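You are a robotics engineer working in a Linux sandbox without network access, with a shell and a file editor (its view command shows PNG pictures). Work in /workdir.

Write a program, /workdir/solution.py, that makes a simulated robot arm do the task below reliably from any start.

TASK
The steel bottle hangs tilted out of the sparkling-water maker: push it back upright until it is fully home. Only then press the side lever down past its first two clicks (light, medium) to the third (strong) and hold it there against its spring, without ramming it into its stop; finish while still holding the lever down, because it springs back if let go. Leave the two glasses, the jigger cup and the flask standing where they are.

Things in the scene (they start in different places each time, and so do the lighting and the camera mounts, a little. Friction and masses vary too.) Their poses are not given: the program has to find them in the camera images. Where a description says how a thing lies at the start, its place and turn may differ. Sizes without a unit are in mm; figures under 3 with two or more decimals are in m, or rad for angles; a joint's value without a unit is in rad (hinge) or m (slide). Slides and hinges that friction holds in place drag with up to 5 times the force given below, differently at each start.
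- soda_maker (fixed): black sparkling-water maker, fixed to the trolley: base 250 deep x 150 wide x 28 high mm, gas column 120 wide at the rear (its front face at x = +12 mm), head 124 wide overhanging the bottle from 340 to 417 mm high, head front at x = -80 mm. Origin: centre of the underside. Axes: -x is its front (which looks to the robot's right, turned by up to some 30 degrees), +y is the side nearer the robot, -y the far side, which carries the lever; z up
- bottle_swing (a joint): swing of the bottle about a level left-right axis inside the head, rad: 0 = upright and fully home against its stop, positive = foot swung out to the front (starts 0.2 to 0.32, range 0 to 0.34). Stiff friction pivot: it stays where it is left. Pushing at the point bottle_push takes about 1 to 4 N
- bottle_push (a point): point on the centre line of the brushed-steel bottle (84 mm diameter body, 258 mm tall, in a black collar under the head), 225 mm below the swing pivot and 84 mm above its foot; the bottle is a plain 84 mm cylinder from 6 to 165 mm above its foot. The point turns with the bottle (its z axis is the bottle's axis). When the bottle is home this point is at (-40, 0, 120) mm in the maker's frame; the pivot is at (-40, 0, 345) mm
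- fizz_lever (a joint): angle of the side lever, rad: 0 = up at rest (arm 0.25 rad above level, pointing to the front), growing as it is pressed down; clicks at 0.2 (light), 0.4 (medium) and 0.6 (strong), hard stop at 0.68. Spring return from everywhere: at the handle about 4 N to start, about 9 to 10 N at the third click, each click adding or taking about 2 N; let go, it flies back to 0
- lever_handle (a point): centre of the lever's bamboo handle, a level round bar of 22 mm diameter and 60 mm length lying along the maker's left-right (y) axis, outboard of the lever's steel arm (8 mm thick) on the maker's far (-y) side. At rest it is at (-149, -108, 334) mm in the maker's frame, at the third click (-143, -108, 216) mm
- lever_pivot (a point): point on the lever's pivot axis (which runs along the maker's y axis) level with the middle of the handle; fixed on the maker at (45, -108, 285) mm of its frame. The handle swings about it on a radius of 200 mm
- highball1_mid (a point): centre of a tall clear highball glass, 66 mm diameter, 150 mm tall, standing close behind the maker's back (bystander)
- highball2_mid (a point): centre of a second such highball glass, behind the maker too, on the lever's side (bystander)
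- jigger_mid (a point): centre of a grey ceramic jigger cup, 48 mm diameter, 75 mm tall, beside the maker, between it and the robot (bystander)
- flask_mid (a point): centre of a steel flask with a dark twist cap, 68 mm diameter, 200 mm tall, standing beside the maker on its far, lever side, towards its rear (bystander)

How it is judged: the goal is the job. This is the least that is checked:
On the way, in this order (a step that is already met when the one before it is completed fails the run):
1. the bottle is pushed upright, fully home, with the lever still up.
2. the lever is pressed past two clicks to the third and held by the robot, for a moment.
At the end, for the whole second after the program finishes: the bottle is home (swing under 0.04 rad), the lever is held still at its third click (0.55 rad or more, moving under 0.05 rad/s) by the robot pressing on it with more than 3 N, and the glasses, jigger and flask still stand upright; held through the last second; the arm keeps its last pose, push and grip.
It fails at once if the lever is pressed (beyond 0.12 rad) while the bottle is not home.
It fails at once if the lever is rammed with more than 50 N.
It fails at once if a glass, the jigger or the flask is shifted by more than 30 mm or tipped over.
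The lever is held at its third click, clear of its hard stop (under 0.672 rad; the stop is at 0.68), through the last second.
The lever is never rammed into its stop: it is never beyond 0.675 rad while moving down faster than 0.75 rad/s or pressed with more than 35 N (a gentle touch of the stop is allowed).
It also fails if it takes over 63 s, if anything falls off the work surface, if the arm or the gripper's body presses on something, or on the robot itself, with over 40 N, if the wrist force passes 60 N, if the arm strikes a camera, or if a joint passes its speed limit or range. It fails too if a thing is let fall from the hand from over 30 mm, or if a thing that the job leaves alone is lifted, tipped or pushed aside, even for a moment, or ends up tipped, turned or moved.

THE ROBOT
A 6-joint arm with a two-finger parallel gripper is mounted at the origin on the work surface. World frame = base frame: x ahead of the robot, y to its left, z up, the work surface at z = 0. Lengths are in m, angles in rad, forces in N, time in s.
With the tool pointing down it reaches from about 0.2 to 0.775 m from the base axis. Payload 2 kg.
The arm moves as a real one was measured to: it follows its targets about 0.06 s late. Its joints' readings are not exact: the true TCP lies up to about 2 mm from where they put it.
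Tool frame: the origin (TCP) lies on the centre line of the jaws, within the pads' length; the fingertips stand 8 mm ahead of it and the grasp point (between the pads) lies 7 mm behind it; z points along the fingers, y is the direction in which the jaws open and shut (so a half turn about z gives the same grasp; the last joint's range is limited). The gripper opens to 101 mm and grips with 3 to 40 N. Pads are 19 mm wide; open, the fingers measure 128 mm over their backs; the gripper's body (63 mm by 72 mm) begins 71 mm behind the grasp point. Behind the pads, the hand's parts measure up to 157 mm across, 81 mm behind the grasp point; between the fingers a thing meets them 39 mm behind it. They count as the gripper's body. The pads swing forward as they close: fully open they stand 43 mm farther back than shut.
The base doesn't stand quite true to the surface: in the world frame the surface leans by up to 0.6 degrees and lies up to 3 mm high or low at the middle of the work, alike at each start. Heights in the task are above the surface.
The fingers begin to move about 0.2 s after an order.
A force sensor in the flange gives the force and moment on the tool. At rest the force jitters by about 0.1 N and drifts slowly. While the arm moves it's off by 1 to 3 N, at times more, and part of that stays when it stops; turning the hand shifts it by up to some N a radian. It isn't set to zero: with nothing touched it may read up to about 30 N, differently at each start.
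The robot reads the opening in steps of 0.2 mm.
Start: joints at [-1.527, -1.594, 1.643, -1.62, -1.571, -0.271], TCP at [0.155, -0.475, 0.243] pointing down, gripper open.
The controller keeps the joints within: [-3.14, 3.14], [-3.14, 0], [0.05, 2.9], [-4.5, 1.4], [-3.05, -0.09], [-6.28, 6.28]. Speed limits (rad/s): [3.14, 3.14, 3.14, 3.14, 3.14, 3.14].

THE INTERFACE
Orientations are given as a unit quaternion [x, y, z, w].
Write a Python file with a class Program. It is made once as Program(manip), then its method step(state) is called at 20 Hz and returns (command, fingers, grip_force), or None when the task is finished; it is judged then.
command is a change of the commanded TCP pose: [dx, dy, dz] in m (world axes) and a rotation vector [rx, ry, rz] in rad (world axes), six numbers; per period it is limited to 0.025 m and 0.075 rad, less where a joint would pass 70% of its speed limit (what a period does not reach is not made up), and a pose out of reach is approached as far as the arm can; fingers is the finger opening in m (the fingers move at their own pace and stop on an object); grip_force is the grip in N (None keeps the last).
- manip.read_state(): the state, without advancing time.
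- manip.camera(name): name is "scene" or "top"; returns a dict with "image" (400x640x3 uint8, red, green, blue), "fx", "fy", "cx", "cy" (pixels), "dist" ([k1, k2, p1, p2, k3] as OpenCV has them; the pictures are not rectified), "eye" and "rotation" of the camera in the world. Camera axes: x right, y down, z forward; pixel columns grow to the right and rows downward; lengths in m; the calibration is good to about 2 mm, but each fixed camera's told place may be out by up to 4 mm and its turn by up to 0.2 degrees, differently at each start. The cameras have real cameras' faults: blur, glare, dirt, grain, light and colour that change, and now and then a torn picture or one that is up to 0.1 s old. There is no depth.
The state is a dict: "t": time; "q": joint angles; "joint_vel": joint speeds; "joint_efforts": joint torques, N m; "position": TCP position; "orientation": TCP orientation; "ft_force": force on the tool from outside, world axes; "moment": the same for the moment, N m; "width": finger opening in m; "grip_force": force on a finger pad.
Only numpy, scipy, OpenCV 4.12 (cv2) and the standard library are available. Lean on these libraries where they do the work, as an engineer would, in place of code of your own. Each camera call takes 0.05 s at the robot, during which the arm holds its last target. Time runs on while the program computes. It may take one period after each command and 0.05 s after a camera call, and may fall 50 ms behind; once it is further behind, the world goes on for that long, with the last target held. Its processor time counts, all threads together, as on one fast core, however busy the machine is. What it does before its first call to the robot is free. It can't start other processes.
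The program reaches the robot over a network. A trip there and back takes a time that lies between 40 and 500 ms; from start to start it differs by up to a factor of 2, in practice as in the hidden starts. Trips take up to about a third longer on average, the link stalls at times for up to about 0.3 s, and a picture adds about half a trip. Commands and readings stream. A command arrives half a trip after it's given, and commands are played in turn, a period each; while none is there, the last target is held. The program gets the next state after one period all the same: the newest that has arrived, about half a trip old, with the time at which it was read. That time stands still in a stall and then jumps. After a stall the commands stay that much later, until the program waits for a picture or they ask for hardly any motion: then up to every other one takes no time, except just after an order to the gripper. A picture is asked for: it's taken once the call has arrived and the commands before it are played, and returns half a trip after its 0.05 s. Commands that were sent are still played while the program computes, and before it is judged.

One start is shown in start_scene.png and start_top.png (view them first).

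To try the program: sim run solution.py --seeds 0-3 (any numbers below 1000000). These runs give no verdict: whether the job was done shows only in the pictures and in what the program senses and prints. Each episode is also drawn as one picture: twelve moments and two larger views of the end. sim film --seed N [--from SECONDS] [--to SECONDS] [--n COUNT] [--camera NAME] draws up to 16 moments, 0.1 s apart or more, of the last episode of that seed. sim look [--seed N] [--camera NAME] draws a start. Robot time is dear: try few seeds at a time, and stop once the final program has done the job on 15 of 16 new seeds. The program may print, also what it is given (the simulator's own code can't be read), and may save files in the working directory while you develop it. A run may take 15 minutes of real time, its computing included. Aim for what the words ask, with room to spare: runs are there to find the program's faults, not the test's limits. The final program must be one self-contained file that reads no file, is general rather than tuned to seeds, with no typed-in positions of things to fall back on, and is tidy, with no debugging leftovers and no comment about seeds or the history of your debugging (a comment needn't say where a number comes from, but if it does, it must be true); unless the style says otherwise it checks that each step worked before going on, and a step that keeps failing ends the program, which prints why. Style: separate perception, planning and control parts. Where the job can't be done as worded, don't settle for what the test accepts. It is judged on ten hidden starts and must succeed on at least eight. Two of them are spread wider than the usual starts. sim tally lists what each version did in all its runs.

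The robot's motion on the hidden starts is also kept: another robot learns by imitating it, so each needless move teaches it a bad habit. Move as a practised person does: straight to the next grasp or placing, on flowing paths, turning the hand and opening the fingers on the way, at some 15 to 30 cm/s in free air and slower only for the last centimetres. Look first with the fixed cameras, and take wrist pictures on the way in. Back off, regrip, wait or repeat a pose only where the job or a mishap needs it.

View /workdir/start_scene.png

View /workdir/start_top.png

```bash
cd /workdir; ls -la; sim --help; sim run --help; sim look --help; sim film --help; nproc; python3 -c "import cv2,scipy,numpy;print(cv2.__version__,scipy.__version__,numpy.__version__)"; pip list 2>/dev/null
```

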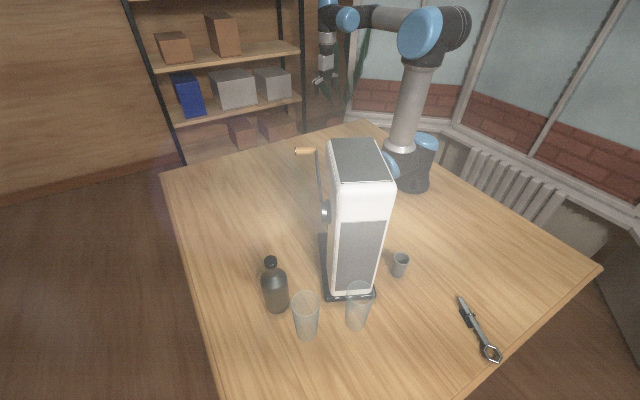

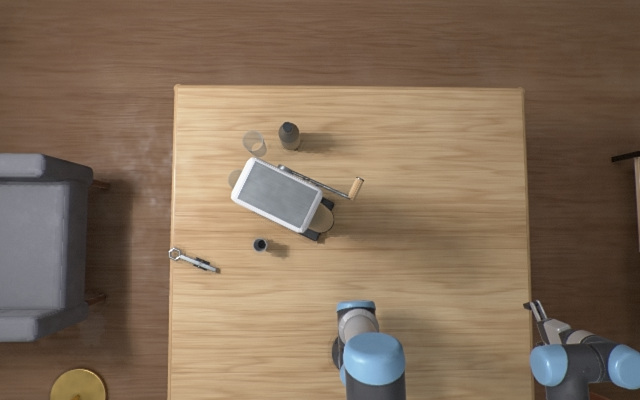

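```text
total 700
drwxr-xr-x  3 agent agent   4096 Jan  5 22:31 .
drwxr-xr-x 23 root  root    4096 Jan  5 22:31 ..
drwxr-xr-x  2 agent agent   4096 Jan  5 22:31 pics
-rw-r--r--  1 agent agent 415075 Jan  1  1970 start_scene.png
-rw-r--r--  1 agent agent 284355 Jan  1  1970 start_top.png
usage: sim [-h] {run,look,film,tally} ...

positional arguments:
  {run,look,film,tally}

options:
  -h, --help            show this help message and exit
usage: sim run [-h] [--seeds SEEDS] [--film] program

positional arguments:
  program

options:
  -h, --help     show this help message and exit
  --seeds SEEDS
  --film
usage: sim look [-h] [--seed SEED] [--camera CAMERA]

options:
  -h, --help       show this help message and exit
  --seed SEED
  --camera CAMERA
usage: sim film [-h] [--seed SEED] [--from START] [--to STOP] [--n N]
                [--camera CAMERA]

options:
  -h, --help       show this help message and exit
  --seed SEED
  --from START
  --to STOP
  --n N
  --camera CAMERA
4
4.12.0 1.16.1 2.3.5
```

```bash
cd /workdir; mkdir -p data; cat > cap.py <<'E'
import numpy as np, pickle, time, os
class Program:
    def __init__(s,m):
        s.m=m
    def step(s,st):
        d={'st':st}
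        for n in ('top','scene'):
            d[n]=s.m.camera(n); print(s.m.read_state()['t'])
        k=len(os.listdir('/workdir/data'))
        pickle.dump(d,open('/workdir/data/%d.pkl'%time.time_ns(),'wb'))
        print(st)
        for n in ('top','scene'): print({k:v for k,v in d[n].items() if k!='image'})
        return None
E
time sim run cap.py --seeds 0-1; ls data pics; sim look --seed 2; sim tally
```

```text
seed 0: ran (1.83 s)
  peaks (forces smoothed over 0.04 s; joint_speed as a share of its limit): {'wrist_N': 0.02, 'joint_speed': 0.0}
  printed:
    0.1917
    0.4667
    {'t': 0.0, 'q': array([-1.5273  , -1.5939  ,  1.643412, -1.6203  , -1.5708  , -0.271308]), 'joint_vel': array([ 7.43901839e-04, -2.50146798e-04, -1.21280454e-03, -2.84892889e-04,
           -9.02709511e-04,  4.95756880e-05]), 'joint_efforts': array([ 1.70425786e-01, -2.12769165e+01, -2.25214200e+01, -2.41033755e+00,
            1.18593609e-02,  2.64106797e-03]), 'position': array([ 0.15481758, -0.4754165 ,  0.24298797]), 'orientation': array([ 8.09206531e-01, -5.87524289e-01, -4.02814386e-06, -2.11684773e-06]), 'ft_force': array([  5.16005967,   9.29800641, -15.53463366]), 'moment': array([ 0.31322477, -0.02757306,  0.08823023]), 'grip_force': 0.0, 'width': 0.100833}
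    {'fx': 392.41, 'fy': 391.91, 'cx': 322.59, 'cy': 199.52, 'dist': array([-5.412e-02,  6.110e-02, -9.800e-04, -9.000e-05, -2.060e-02]), 'eye': array([0.43919628, 0.11109644, 1.34396571]), 'rotation': array([-0.70461868,  0.70877825, -0.0243215 ,  0.0235451 ])}
    {'fx': 276.77777777777777, 'fy': 276.77777777777777, 'cx': 319.5, 'cy': 199.5, 'dist': array([0.0016, 0.    , 0.    , 0.    , 0.    ]), 'eye': array([0.81952361, 0.59859502, 0.73712426]), 'rotation': array([ 0.25684647,  0.88209446, -0.37675277, -0.11830729])}
seed 1: ran (1.82 s)
  peaks (forces smoothed over 0.04 s; joint_speed as a share of its limit): {'wrist_N': 0.02, 'joint_speed': 0.0}
  printed:
    0.1917
    0.45
    {'t': 0.0, 'q': array([-1.5273  , -1.5939  ,  1.6434  , -1.6203  , -1.5708  , -0.271296]), 'joint_vel': array([-4.09117326e-05,  3.03092035e-04, -1.04541734e-03,  1.40210680e-04,
            1.28118168e-03,  1.03983019e-03]), 'joint_efforts': array([ 1.71872541e-01, -2.12856650e+01, -2.25181180e+01, -2.40934677e+00,
            1.92317044e-02,  6.18522301e-03]), 'position': array([ 0.15481776, -0.47542064,  0.24299387]), 'orientation': array([ 8.09203006e-01, -5.87529144e-01, -2.95198296e-07,  2.58051852e-06]), 'ft_force': array([ 1.21343933, -9.30584733, -4.01773521]), 'moment': array([ 0.02605213, -0.0005189 ,  0.01964218]), 'grip_force': 0.0, 'width': 0.100833}
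    {'fx': 392.41, 'fy': 391.91, 'cx': 322.59, 'cy': 199.52, 'dist': array([-5.412e-02,  6.110e-02, -9.800e-04, -9.000e-05, -2.060e-02]), 'eye': array([0.42437251, 0.1208818 , 1.3667641 ]), 'rotation': array([-0.69936634,  0.71371692, -0.02676525,  0.02790151])}
    {'fx': 276.77777777777777, 'fy': 276.77777777777777, 'cx': 319.5, 'cy': 199.5, 'dist': array([0.0016, 0.    , 0.    , 0.    , 0.    ]), 'eye': array([0.82111672, 0.5766488 , 0.70061778]), 'rotation': array([ 0.27283258,  0.87532043, -0.37885667, -0.12587351])}
2 run
data:
1799188328210745998.pkl
1799188329642558621.pkl

pics:
picture: /workdir/pics/look_1.png
version 1, cap.py: 2 runs, on seeds 0-1; peak wrist force 0 N, highest fall 0 mm, largest shift of a thing to be left alone 0 mm
The program as it stands hasn't run.

real	0m6.736s
user	0m0.044s
sys	0m0.008s
```

```bash
cd /workdir; sim run cap.py --seeds 2-15 | grep eye | cut -c100-; cd data; i=0; for f in $(ls); do mv $f s$(printf %03d $i).pkl; i=$((i+1)); done; cd ..
cat > mont.py <<'E'
import pickle,glob,cv2,numpy as np
D=[pickle.load(open(f,'rb')) for f in sorted(glob.glob('data/s*.pkl'))]
for n,(x0,x1,y0,y1) in (('top',(180,420,90,290)),('scene',(200,500,90,340))):
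    T=[cv2.resize(d[n]['image'][y0:y1,x0:x1,::-1],(480,400),interpolation=cv2.INTER_CUBIC) for d in D]
    cv2.imwrite(f'm_{n}.png',np.vstack([np.hstack(T[i:i+4]) for i in range(0,16,4)]))
E
python3 mont.py
```

View /workdir/m_top.png

View /workdir/m_scene.png

View /workdir/pics/look_1.png

```text
 -9.800e-04, -9.000e-05, -2.060e-02]), 'eye': array([0.43407657, 0.13878925, 1.36977541]), 'rotation': array([ 0.7122432 , -0.70090866,  0.0339692 , -0.01681555])}
.0016, 0.    , 0.    , 0.    , 0.    ]), 'eye': array([0.83935952, 0.60315798, 0.72470021]), 'rotation': array([ 0.26635416,  0.87404445, -0.39049816, -0.11230733])}
 -9.800e-04, -9.000e-05, -2.060e-02]), 'eye': array([0.44735057, 0.1218647 , 1.3709618 ]), 'rotation': array([ 0.71501146, -0.69876059,  0.01079362, -0.01938416])}
.0016, 0.    , 0.    , 0.    , 0.    ]), 'eye': array([0.83794292, 0.58726396, 0.72582083]), 'rotation': array([ 0.26699605,  0.87692675, -0.38190785, -0.11772415])}
 -9.800e-04, -9.000e-05, -2.060e-02]), 'eye': array([0.42505748, 0.10806324, 1.37100281]), 'rotation': array([ 0.71092657, -0.70204905,  0.02273587, -0.03454878])}
.0016, 0.    , 0.    , 0.    , 0.    ]), 'eye': array([0.8357092 , 0.61295595, 0.72380585]), 'rotation': array([ 0.27920558,  0.86858052, -0.38939632, -0.1264224 ])}
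 -9.800e-04, -9.000e-05, -2.060e-02]), 'eye': array([0.43320757, 0.13338995, 1.35804854]), 'rotation': array([-0.70170401,  0.71173637, -0.02796061,  0.01615619])}
.0016, 0.    , 0.    , 0.    , 0.    ]), 'eye': array([0.82477847, 0.58514482, 0.72376211]), 'rotation': array([ 0.24061584,  0.88379722, -0.38306016, -0.119463  ])}
 -9.800e-04, -9.000e-05, -2.060e-02]), 'eye': array([0.46126619, 0.10689172, 1.35873156]), 'rotation': array([ 0.71109198, -0.70264369,  0.0177549 , -0.01802246])}
.0016, 0.    , 0.    , 0.    , 0.    ]), 'eye': array([0.82064936, 0.59112229, 0.72992837]), 'rotation': array([ 0.26655019,  0.87968982, -0.37543194, -0.11894396])}
 -9.800e-04, -9.000e-05, -2.060e-02]), 'eye': array([0.42152011, 0.1125351 , 1.35027617]), 'rotation': array([ 0.71641398, -0.69651998,  0.02173974, -0.03373894])}
.0016, 0.    , 0.    , 0.    , 0.    ]), 'eye': array([0.81396093, 0.5798161 , 0.69936947]), 'rotation': array([ 0.26155978,  0.8750346 , -0.39182839, -0.11122699])}
 -9.800e-04, -9.000e-05, -2.060e-02]), 'eye': array([0.4552766 , 0.13096108, 1.36069314]), 'rotation': array([ 0.71545147, -0.69812175,  0.02590252, -0.00918003])}
.0016, 0.    , 0.    , 0.    , 0.    ]), 'eye': array([0.8513289 , 0.59666968, 0.69880646]), 'rotation': array([ 0.28050397,  0.85753138, -0.41071984, -0.13140267])}
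 -9.800e-04, -9.000e-05, -2.060e-02]), 'eye': array([0.43246748, 0.11971748, 1.37039437]), 'rotation': array([-0.69724262,  0.71581834, -0.02771209,  0.02624642])}
.0016, 0.    , 0.    , 0.    , 0.    ]), 'eye': array([0.82805061, 0.6045745 , 0.71071921]), 'rotation': array([ 0.25027395,  0.8758567 , -0.39508287, -0.11894331])}
 -9.800e-04, -9.000e-05, -2.060e-02]), 'eye': array([0.4600783 , 0.11299622, 1.37630158]), 'rotation': array([ 0.71583219, -0.69812464,  0.0121542 , -0.00765103])}
.0016, 0.    , 0.    , 0.    , 0.    ]), 'eye': array([0.82256613, 0.60170936, 0.72174956]), 'rotation': array([ 0.24738095,  0.88557783, -0.37751506, -0.10971305])}
 -9.800e-04, -9.000e-05, -2.060e-02]), 'eye': array([0.4314754 , 0.11341863, 1.37642438]), 'rotation': array([-0.70412295,  0.70916017, -0.01961787,  0.03029631])}
.0016, 0.    , 0.    , 0.    , 0.    ]), 'eye': array([0.81450158, 0.61449743, 0.72375049]), 'rotation': array([ 0.25498939,  0.87758726, -0.38807633, -0.11923831])}
 -9.800e-04, -9.000e-05, -2.060e-02]), 'eye': array([0.44391088, 0.12791192, 1.35961278]), 'rotation': array([ 0.7086944 , -0.70480604,  0.02670808, -0.01695215])}
.0016, 0.    , 0.    , 0.    , 0.    ]), 'eye': array([0.82637325, 0.60273701, 0.73470582]), 'rotation': array([ 0.24082103,  0.88030736, -0.39149647, -0.11745082])}
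 -9.800e-04, -9.000e-05, -2.060e-02]), 'eye': array([0.45769493, 0.11796651, 1.37144919]), 'rotation': array([-0.70330863,  0.71050692, -0.01532251,  0.0173814 ])}
.0016, 0.    , 0.    , 0.    , 0.    ]), 'eye': array([0.84456004, 0.5981913 , 0.72737445]), 'rotation': array([ 0.28856801,  0.8647632 , -0.39082049, -0.12717095])}
 -9.800e-04, -9.000e-05, -2.060e-02]), 'eye': array([0.45474837, 0.1193505 , 1.3629268 ]), 'rotation': array([ 0.71469   , -0.6992422 ,  0.01391026, -0.00922217])}
.0016, 0.    , 0.    , 0.    , 0.    ]), 'eye': array([0.83869163, 0.58676386, 0.71732011]), 'rotation': array([ 0.25245802,  0.88159952, -0.37945431, -0.12272597])}
 -9.800e-04, -9.000e-05, -2.060e-02]), 'eye': array([0.42968978, 0.12572512, 1.3705058 ]), 'rotation': array([ 0.71238592, -0.70107548,  0.01970621, -0.02472128])}
.0016, 0.    , 0.    , 0.    , 0.    ]), 'eye': array([0.82190719, 0.5736034 , 0.71075609]), 'rotation': array([ 0.25652902,  0.88142066, -0.37627908, -0.12531771])}
```

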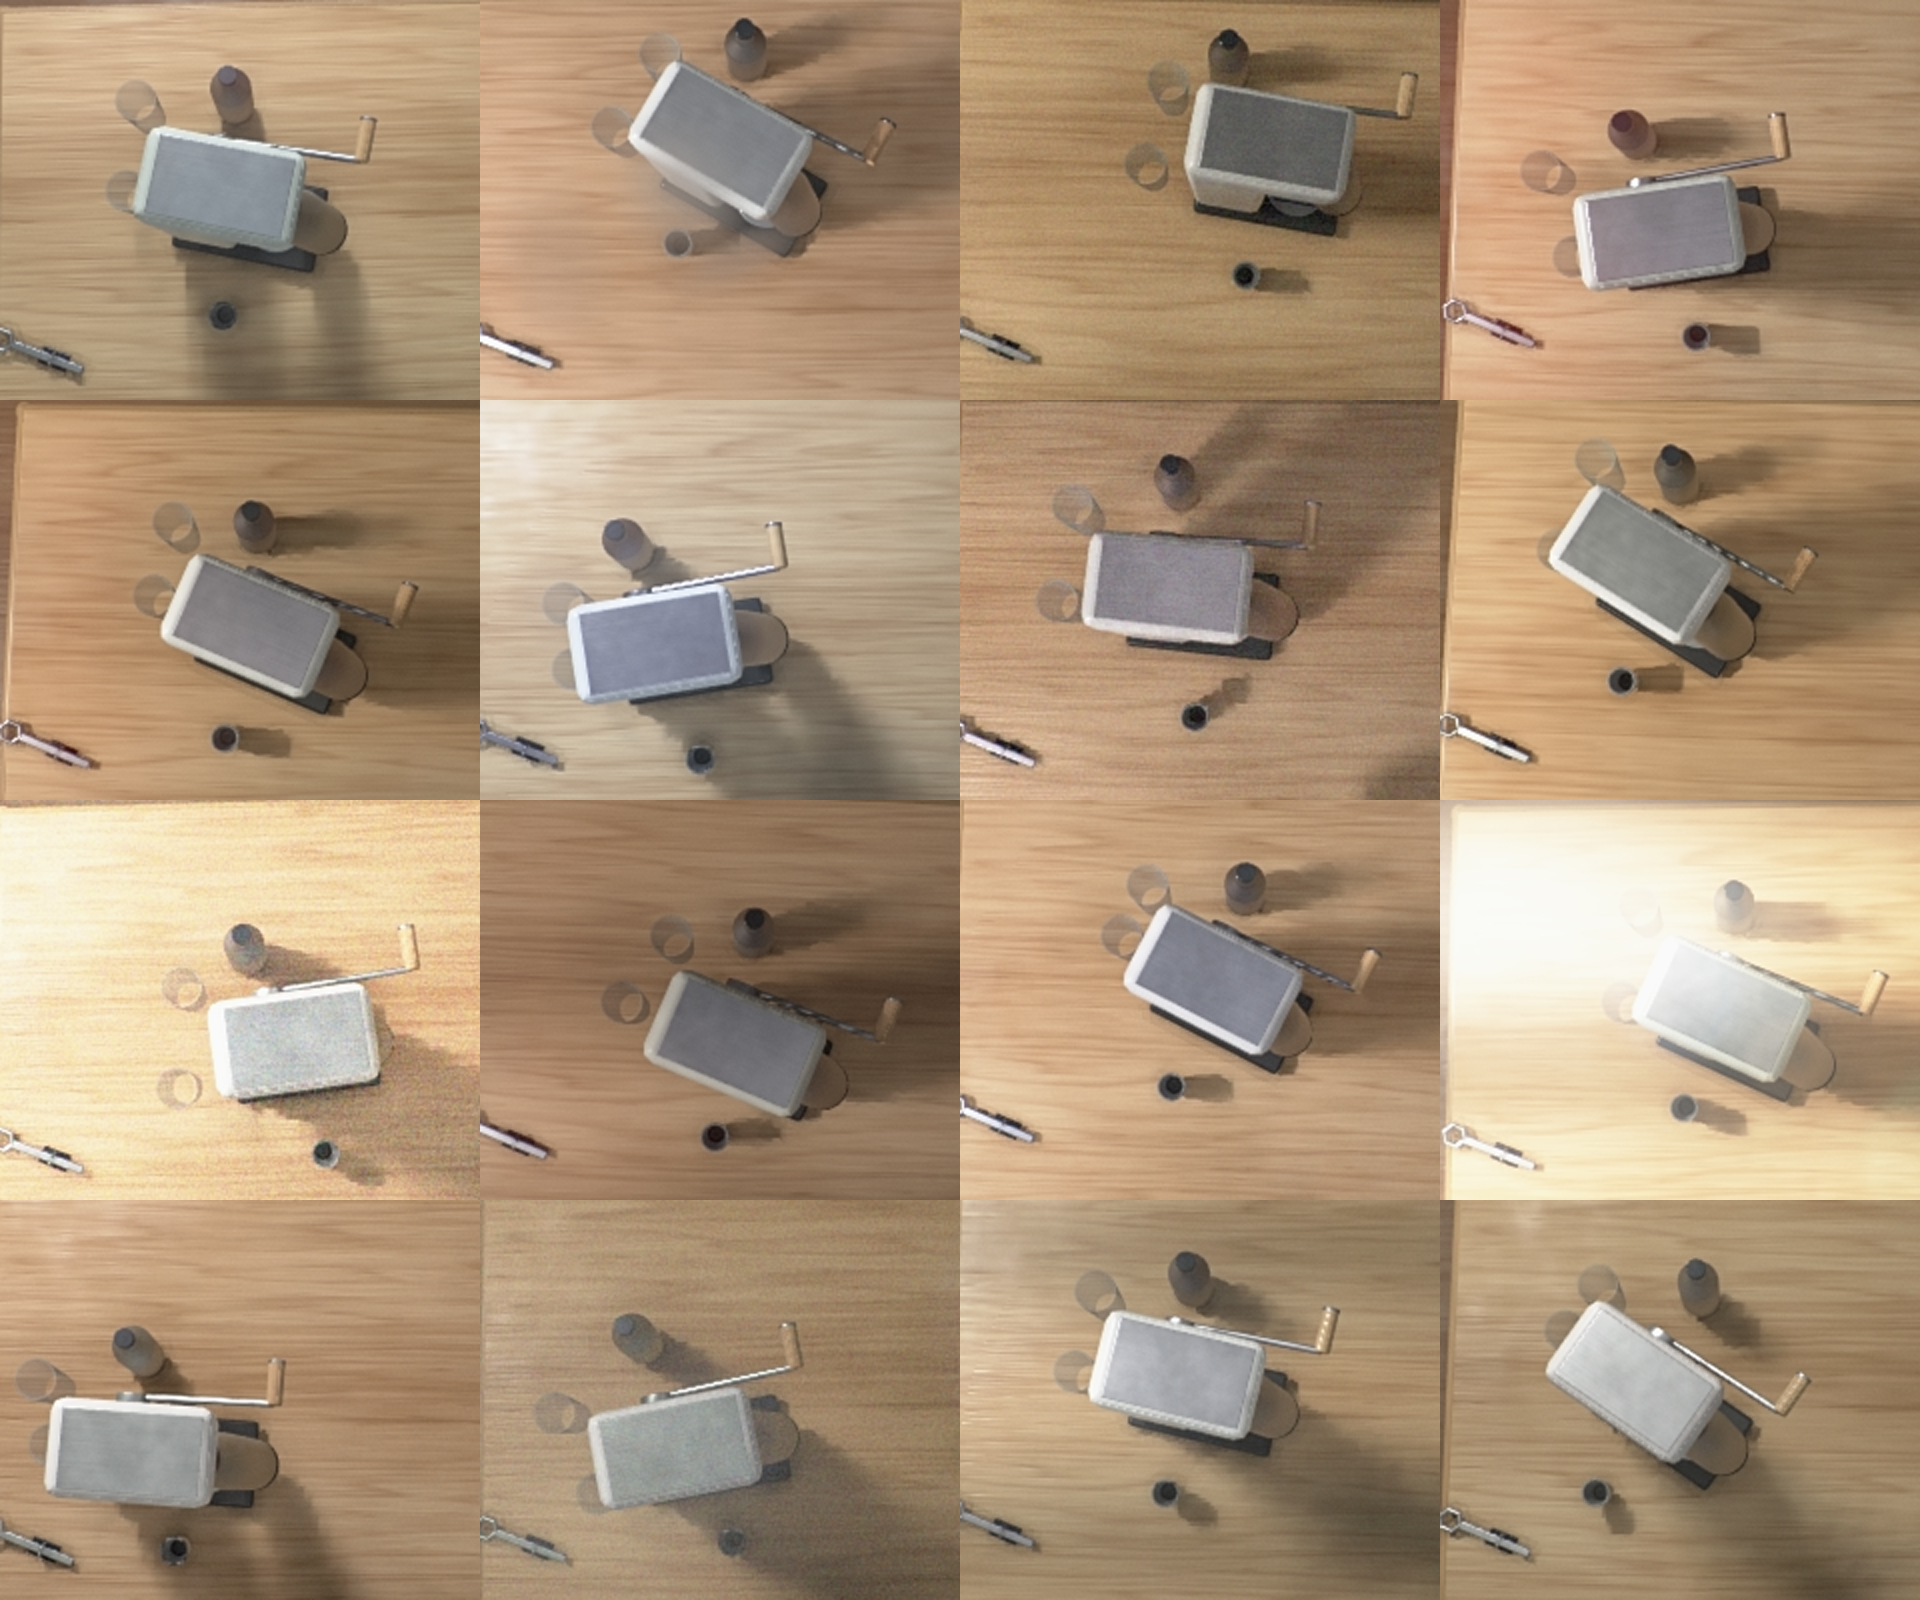

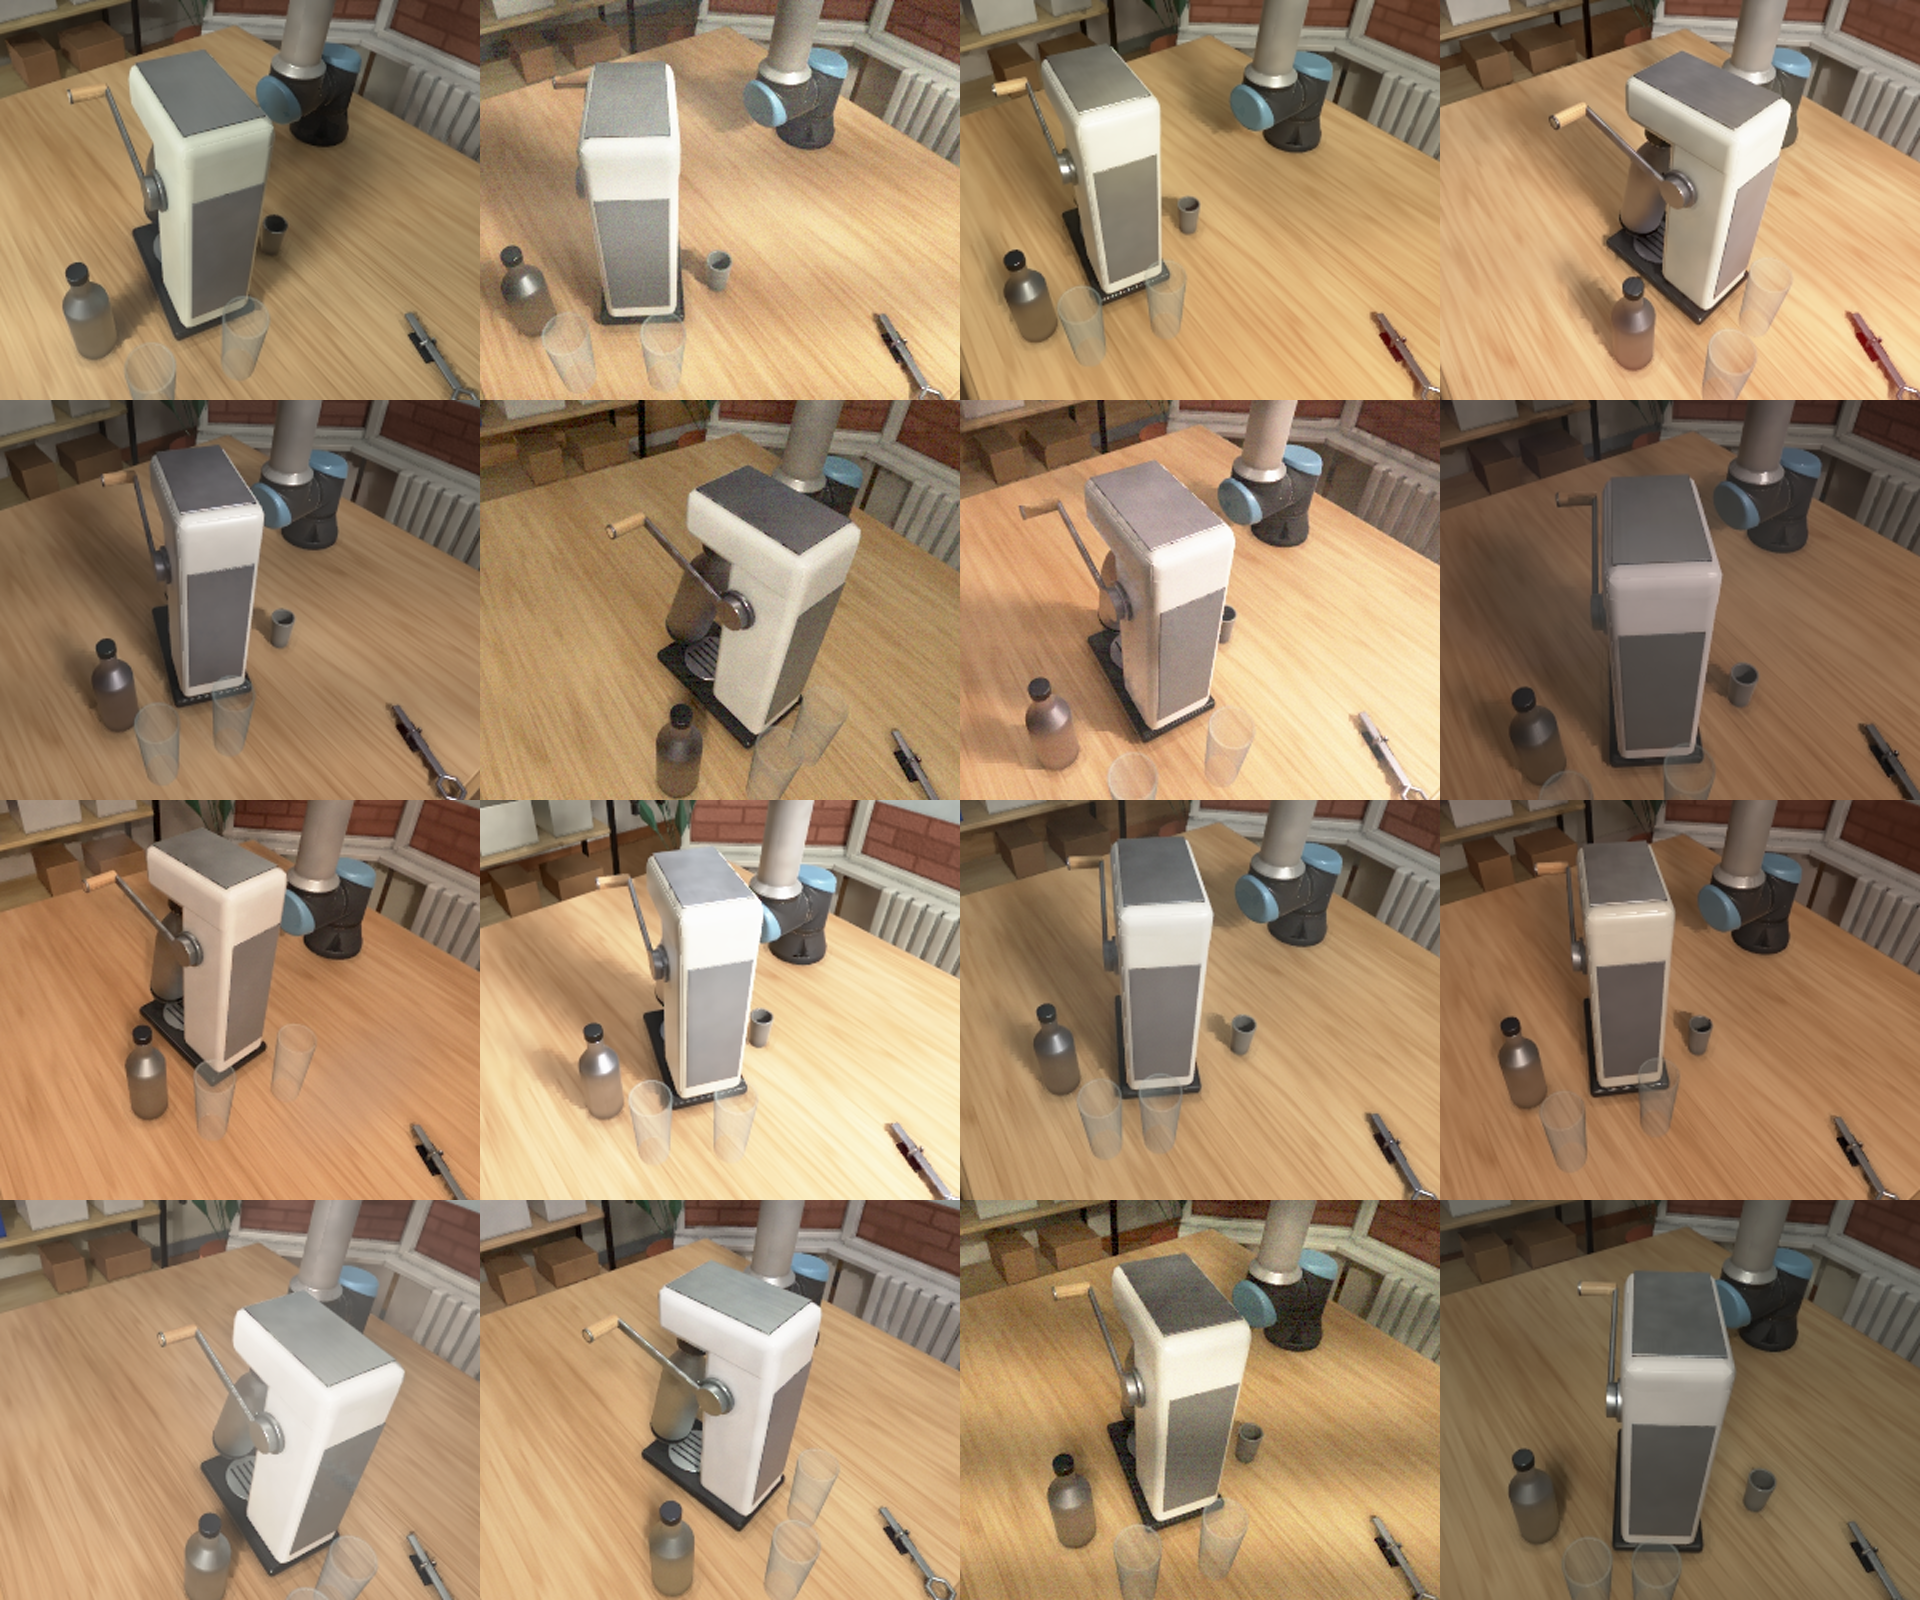

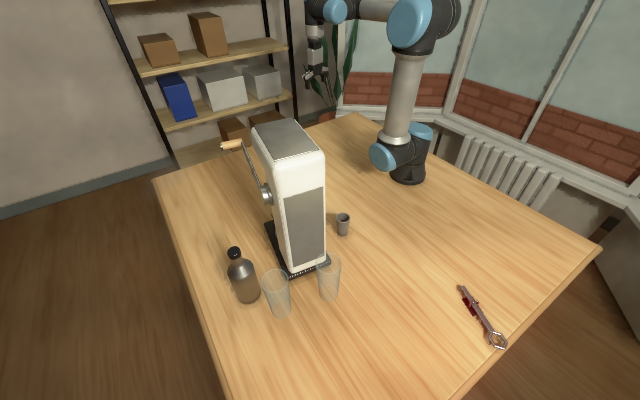

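```bash
cd /workdir; cat > meas.py <<'E'
import pickle,glob,cv2,numpy as np
from scipy.spatial.transform import Rotation as R
from scipy.optimize import least_squares
D=[pickle.load(open(f,'rb')) for f in sorted(glob.glob('data/s*.pkl'))]
def proj(c,P):
    X=(P-c['eye'])@R.from_quat(c['rotation']).as_matrix()
    x,y=X[...,0]/X[...,2],X[...,1]/X[...,2]; k1,k2,p1,p2,k3=c['dist']; r=x*x+y*y; f=1+r*(k1+r*(k2+r*k3))
    return np.stack([c['fx']*(x*f+2*p1*x*y+p2*(r+2*x*x))+c['cx'],c['fy']*(y*f+p1*(r+2*y*y)+2*p2*x*y)+c['cy']],-1)
def W(p,P): return np.asarray(P)@R.from_euler('z',p[2]).as_matrix().T+[p[0],p[1],0]
if __name__=='__main__':
  T=[]
  for i in (0,13,10):
    a=cv2.resize(D[i]['top']['image'][110:270,210:390,::-1],None,fx=5,fy=5,interpolation=cv2.INTER_CUBIC)
    b=cv2.resize(D[i]['scene']['image'][105:305,230:430,::-1],None,fx=5,fy=5,interpolation=cv2.INTER_CUBIC)
    cv2.imwrite(f'z{i}.png',np.hstack([np.vstack([a,np.zeros((200,900,3),np.uint8)]),b]))
E
python3 meas.py
```

View /workdir/z0.png

View /workdir/z13.png

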